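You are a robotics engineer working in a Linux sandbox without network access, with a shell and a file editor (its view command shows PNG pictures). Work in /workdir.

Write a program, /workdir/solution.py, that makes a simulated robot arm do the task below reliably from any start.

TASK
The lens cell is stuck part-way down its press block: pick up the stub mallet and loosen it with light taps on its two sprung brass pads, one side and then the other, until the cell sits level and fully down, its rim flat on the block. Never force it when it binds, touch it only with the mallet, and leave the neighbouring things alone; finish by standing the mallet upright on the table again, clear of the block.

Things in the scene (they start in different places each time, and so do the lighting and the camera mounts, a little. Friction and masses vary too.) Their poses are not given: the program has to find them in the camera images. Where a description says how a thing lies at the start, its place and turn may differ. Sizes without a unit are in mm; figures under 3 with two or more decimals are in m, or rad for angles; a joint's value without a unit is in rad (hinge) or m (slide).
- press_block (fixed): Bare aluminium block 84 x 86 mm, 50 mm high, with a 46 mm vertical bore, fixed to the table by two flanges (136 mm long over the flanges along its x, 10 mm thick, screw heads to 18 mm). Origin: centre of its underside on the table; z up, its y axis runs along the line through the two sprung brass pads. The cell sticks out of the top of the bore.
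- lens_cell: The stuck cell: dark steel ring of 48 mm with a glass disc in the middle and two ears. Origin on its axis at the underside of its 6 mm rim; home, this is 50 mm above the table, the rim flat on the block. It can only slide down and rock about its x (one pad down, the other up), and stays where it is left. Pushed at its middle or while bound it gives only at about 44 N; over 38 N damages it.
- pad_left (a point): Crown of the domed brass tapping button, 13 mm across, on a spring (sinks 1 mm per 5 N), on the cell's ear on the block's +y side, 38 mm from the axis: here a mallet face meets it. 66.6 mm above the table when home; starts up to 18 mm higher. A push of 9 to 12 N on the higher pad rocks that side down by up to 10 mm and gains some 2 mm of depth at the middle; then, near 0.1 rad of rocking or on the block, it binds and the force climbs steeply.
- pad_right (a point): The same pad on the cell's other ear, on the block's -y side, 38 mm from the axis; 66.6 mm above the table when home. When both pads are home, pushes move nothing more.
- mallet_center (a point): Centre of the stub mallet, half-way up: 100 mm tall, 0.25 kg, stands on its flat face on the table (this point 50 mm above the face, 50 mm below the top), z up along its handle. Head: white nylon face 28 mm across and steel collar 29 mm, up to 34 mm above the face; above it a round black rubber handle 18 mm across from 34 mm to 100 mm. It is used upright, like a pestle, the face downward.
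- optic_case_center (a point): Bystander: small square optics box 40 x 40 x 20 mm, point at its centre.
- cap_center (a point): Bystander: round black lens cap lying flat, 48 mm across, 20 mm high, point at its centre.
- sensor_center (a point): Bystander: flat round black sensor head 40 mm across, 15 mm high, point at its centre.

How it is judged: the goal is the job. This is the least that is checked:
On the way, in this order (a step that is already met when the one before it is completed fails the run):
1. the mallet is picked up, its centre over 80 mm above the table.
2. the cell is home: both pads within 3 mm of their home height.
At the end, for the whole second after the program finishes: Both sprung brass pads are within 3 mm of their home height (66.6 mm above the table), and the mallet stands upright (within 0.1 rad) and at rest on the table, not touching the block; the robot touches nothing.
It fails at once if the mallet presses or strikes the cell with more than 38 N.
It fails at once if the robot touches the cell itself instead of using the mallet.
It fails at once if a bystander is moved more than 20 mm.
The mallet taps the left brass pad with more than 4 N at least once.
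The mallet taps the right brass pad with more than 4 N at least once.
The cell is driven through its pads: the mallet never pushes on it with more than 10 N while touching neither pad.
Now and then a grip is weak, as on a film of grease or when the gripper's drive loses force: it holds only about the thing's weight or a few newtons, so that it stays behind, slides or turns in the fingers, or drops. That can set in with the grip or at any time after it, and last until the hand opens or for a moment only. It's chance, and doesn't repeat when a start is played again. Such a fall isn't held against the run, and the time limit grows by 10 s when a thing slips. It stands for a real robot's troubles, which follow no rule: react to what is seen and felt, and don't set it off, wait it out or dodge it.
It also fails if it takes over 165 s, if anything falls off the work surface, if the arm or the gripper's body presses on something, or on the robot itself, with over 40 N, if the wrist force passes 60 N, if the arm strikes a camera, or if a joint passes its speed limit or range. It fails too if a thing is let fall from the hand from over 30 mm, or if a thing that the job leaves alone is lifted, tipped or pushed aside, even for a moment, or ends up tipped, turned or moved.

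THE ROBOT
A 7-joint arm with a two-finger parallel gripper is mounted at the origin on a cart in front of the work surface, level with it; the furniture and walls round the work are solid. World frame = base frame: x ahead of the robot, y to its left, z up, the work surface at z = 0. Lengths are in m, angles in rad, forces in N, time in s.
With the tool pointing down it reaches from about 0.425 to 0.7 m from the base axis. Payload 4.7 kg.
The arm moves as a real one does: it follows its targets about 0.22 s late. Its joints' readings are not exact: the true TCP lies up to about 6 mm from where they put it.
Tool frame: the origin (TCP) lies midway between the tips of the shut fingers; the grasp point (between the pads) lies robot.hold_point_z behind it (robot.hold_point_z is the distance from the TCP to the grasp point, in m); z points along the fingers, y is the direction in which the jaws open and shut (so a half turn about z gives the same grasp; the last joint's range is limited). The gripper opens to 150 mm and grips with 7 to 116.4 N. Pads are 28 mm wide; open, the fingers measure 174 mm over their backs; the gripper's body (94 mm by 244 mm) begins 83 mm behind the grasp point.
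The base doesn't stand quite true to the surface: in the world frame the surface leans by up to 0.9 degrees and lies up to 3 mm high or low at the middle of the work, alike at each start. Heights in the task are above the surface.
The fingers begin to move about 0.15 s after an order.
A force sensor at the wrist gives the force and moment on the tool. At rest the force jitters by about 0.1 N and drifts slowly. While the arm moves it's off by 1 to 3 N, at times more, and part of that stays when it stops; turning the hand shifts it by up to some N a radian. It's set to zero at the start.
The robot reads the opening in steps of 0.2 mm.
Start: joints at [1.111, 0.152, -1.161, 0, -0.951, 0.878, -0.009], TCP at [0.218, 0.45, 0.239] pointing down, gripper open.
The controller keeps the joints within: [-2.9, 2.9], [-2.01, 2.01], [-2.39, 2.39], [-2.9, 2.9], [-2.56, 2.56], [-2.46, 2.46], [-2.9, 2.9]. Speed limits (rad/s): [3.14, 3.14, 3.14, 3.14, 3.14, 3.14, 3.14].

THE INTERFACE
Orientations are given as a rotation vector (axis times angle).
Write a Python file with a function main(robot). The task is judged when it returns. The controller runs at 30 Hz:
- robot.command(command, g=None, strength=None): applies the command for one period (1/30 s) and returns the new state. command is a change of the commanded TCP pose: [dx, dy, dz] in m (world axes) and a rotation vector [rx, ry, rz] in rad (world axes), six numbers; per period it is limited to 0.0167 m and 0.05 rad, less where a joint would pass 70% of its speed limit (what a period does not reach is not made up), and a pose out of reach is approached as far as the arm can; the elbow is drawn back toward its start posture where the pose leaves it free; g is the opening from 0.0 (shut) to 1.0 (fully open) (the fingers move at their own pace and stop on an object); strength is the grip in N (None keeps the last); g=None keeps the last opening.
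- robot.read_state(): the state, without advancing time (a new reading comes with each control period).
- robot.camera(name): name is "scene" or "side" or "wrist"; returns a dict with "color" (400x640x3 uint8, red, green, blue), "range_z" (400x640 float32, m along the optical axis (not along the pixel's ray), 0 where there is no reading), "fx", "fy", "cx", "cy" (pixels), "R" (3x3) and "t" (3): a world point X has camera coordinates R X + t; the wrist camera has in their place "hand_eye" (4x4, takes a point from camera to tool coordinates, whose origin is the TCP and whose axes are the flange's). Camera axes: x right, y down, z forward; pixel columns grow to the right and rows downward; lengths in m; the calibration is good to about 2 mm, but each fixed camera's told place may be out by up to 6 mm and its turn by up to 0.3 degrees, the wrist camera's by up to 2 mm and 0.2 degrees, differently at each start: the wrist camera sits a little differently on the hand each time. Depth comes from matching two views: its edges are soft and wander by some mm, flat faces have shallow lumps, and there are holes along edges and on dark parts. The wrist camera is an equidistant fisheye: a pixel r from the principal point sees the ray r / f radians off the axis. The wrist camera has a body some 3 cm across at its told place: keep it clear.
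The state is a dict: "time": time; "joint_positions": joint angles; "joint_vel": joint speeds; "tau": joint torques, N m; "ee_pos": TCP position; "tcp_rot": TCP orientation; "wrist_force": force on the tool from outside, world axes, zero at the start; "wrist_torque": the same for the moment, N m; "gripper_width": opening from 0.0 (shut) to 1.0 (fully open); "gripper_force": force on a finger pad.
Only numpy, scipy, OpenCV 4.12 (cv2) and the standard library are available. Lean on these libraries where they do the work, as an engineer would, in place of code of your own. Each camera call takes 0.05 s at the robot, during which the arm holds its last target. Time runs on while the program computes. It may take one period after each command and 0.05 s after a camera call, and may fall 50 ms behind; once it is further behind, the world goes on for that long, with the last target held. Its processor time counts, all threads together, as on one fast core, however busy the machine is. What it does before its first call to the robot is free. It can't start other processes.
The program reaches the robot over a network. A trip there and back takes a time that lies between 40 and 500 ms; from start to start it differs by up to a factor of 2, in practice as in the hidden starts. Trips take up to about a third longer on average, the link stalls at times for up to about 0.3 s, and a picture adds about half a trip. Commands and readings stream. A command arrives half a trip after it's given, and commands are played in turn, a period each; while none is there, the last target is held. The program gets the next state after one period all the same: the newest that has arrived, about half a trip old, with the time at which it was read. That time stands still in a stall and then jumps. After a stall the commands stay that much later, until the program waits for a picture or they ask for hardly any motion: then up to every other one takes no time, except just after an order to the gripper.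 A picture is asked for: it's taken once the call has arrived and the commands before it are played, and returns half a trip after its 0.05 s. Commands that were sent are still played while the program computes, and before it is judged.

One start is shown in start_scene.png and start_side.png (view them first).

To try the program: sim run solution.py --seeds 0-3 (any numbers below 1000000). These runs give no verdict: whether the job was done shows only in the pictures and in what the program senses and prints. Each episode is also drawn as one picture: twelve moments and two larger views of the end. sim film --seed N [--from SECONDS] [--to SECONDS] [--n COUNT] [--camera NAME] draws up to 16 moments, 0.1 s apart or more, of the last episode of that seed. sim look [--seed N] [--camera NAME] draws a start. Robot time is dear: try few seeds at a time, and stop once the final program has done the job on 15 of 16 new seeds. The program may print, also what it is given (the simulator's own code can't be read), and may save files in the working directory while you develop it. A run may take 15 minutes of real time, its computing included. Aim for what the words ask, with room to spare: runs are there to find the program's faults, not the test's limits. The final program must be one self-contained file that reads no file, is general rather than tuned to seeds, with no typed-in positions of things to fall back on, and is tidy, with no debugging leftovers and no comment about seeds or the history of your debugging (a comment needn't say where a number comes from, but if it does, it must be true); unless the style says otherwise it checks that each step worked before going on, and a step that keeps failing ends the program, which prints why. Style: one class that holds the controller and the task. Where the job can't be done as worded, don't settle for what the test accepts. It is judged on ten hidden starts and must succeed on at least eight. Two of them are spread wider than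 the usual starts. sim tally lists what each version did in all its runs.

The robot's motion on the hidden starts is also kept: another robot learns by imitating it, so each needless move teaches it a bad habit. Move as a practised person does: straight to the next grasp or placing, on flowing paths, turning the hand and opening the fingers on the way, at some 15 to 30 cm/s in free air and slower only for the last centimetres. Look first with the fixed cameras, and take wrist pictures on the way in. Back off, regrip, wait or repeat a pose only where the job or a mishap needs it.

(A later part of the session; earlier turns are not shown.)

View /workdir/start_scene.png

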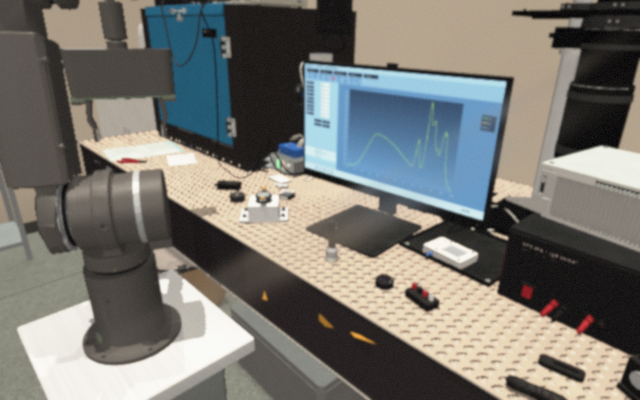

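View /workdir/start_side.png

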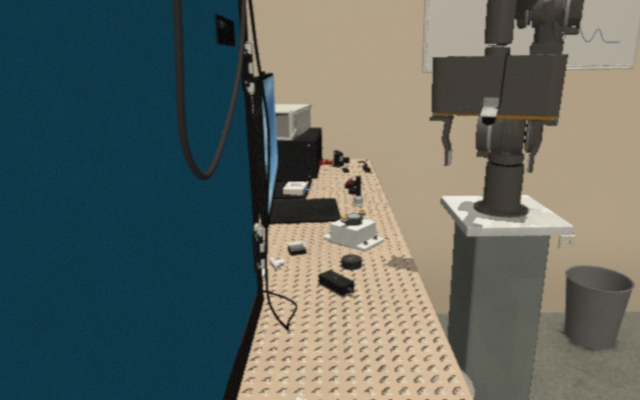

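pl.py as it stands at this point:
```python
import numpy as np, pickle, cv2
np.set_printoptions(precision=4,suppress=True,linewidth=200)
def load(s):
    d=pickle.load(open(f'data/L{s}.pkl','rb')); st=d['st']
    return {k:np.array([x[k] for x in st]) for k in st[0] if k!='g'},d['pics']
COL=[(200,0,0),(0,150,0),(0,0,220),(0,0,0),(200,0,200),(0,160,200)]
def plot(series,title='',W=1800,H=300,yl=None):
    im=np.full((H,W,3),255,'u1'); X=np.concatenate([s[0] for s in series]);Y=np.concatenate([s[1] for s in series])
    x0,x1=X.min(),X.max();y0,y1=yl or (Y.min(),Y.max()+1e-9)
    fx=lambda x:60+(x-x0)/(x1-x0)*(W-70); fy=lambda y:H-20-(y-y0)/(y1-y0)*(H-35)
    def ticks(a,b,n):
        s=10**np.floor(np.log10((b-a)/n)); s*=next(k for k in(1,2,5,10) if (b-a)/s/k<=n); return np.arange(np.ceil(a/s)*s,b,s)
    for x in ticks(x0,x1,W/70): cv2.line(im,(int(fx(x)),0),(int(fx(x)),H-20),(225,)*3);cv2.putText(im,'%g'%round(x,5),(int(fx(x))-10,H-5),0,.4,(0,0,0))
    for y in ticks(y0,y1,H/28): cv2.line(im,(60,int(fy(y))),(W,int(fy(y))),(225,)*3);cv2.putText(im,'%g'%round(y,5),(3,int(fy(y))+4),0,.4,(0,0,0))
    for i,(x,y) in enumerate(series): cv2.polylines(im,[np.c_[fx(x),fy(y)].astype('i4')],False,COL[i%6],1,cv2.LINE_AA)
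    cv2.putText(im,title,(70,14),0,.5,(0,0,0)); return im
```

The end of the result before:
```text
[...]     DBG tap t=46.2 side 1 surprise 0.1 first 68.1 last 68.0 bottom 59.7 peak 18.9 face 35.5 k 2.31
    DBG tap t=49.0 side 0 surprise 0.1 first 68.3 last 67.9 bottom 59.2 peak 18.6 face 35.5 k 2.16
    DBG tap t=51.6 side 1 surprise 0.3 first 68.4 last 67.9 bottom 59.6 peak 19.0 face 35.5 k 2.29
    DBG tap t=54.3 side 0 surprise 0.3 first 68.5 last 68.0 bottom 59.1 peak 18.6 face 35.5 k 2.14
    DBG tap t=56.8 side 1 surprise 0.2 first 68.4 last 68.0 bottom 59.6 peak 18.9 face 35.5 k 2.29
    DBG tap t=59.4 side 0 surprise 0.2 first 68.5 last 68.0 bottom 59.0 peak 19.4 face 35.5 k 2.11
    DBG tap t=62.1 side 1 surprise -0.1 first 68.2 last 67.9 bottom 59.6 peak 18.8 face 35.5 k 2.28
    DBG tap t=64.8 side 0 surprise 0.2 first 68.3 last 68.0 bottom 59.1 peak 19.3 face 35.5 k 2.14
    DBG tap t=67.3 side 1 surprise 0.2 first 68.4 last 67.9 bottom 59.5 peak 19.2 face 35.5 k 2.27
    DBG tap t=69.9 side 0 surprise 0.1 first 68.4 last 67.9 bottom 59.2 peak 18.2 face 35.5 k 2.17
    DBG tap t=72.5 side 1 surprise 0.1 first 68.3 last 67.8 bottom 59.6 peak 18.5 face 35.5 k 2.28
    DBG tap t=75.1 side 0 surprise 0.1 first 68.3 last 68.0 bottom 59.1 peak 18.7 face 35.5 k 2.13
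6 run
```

```bash
cd /workdir; cat > a8.py <<'E'
from pl import *
import sys
o=[]
for s in sys.argv[1:]:
    S,P=load(s); t=S['time']; t0=P[2][2]['time']; m=(t>t0+1.5)&(t<t0+25); F=S['wrist_force']-P[2][2]['wrist_force']; lv=S['ee_pos'][:,2]*1e3+np.maximum(F[:,2],0)/5
    cmd=(S['cum']+[.218,.4501,.2388]); 
    o.append(np.hstack([plot([(t[m],F[m,j]) for j in range(3)],s,W=1300,H=300),plot([(np.minimum(lv[m],120),F[m,2])],s,W=600,H=300)]))
cv2.imwrite('a.png',np.vstack(o))
E
python3 a8.py 3 4 5 6 7; sim film --seed 8 --from 37 --to 39.7 --n 2 --camera side
```

View /workdir/a.png

```text
picture: /workdir/pics/part_0_8.png
```

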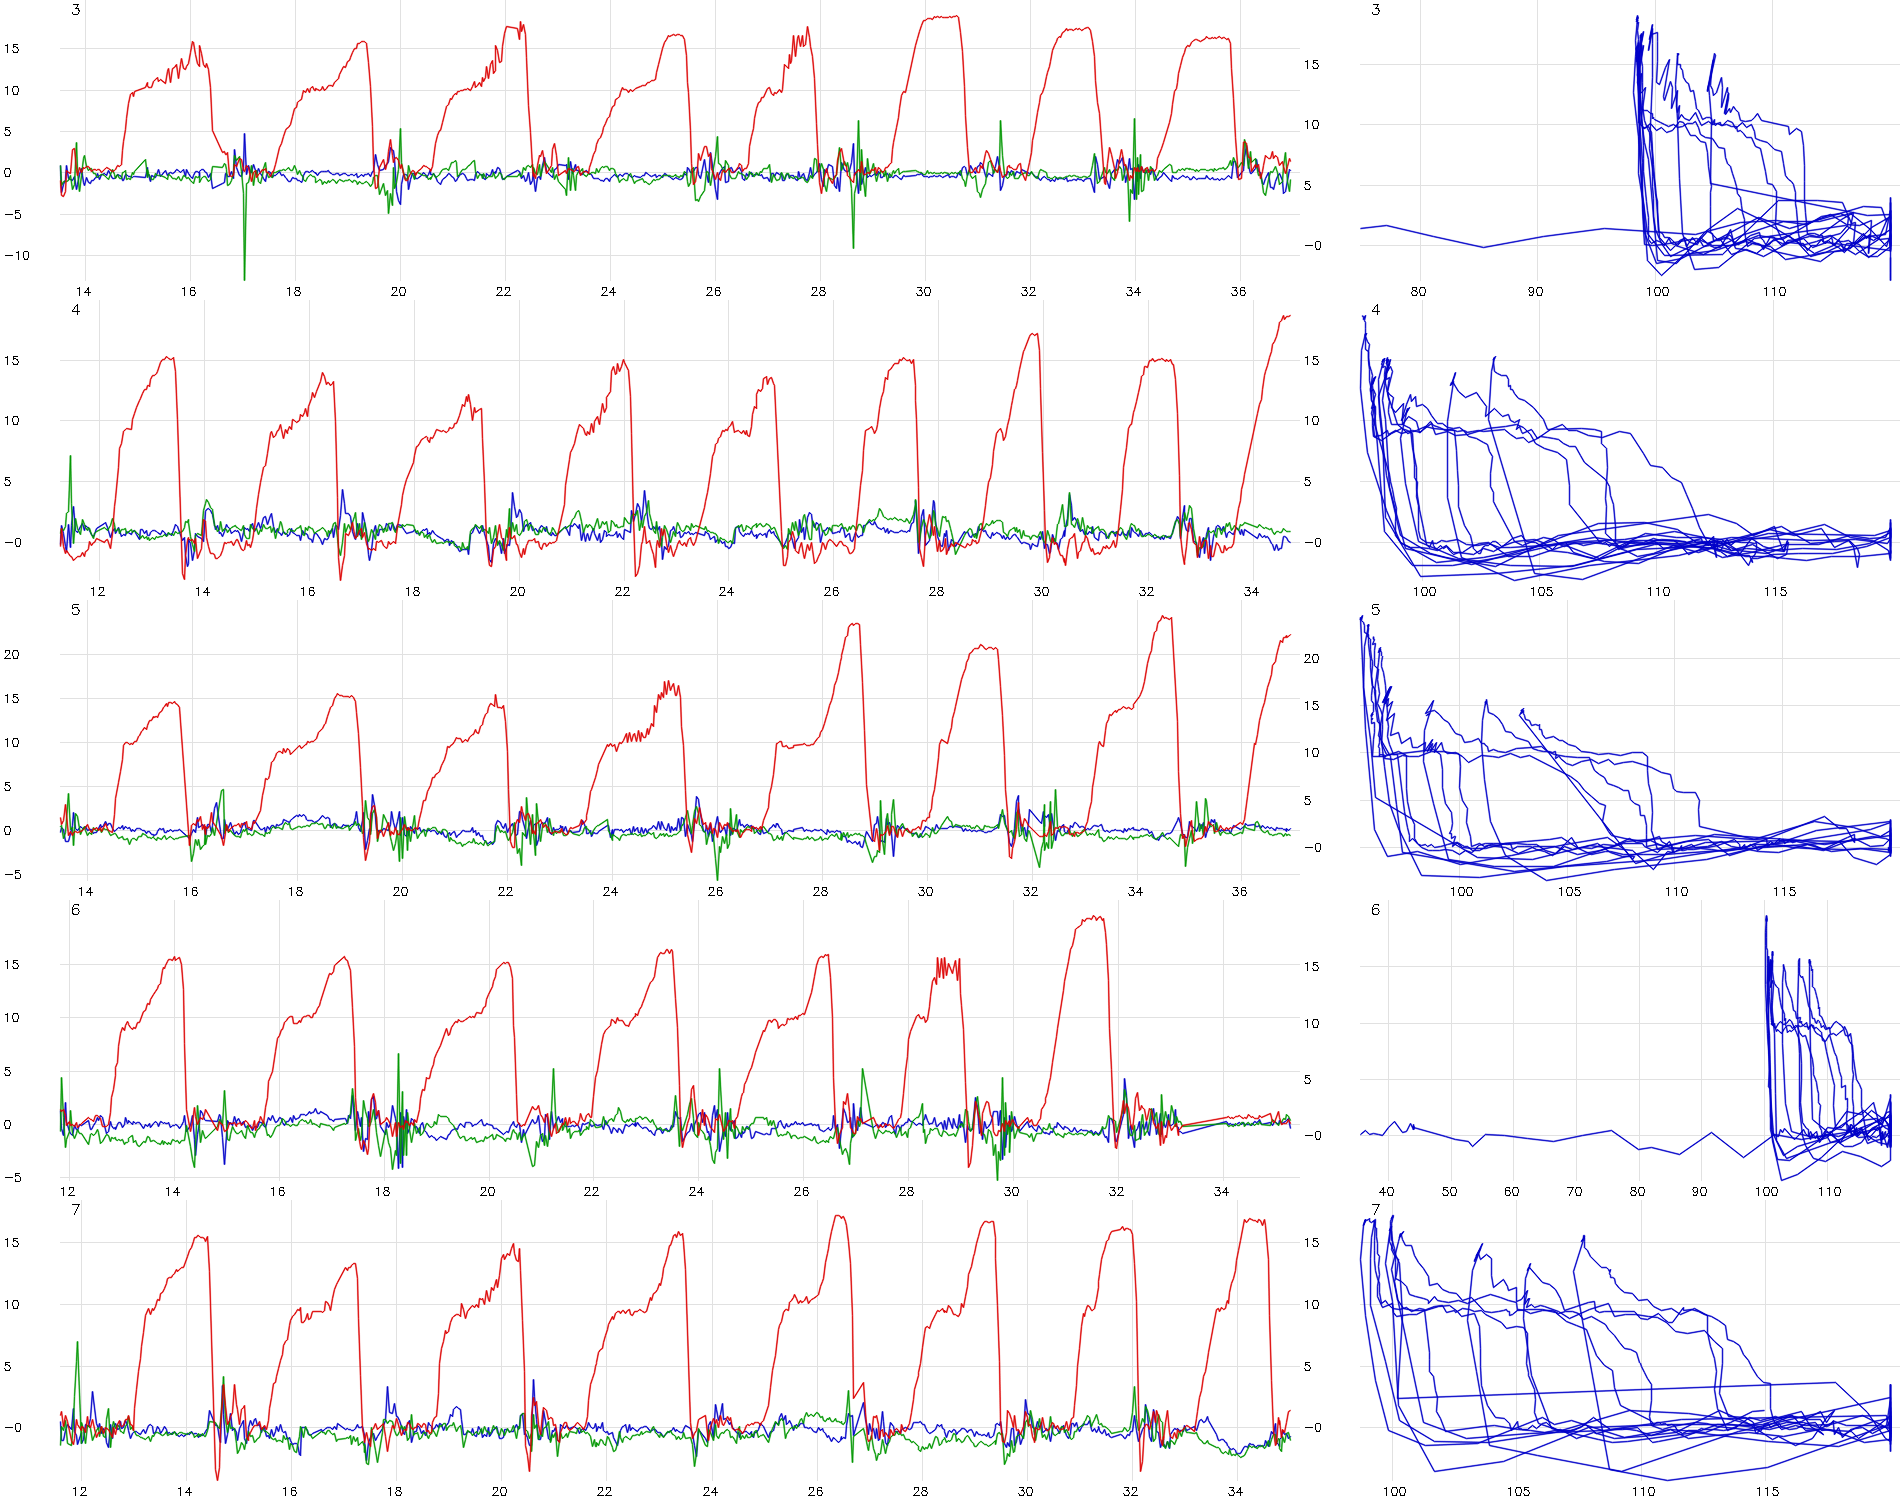

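```bash
cd /workdir; sim film --seed 5 --from 15.3 --to 18.9 --n 2 --camera side; sim film --seed 5 --from 45.6 --to 48.4 --n 2 --camera side; ls -t pics | head -4; python3 -c "
import cv2,glob,os,numpy as np
f=sorted(glob.glob('pics/part*'),key=os.path.getmtime)
ims=[cv2.imread(x) for x in f]; print([i.shape for i in ims])
o=[]
for im in ims:
    H,W=im.shape[:2]; W//=2
    o.append(np.hstack([cv2.resize(im[int(H*.36):int(H*.64),k*W+int(W*.42):k*W+int(W*.64)],(880,700),interpolation=cv2.INTER_CUBIC) for k in (0,1)]))
cv2.imwrite('a.png',np.vstack(o))"
```

View /workdir/a.png

```text
picture: /workdir/pics/part_1_5.png
picture: /workdir/pics/part_2_5.png
part_2_5.png
part_1_5.png
part_0_8.png
film_20_8.png
[(450, 1200, 3), (450, 1200, 3), (450, 1200, 3)]
```

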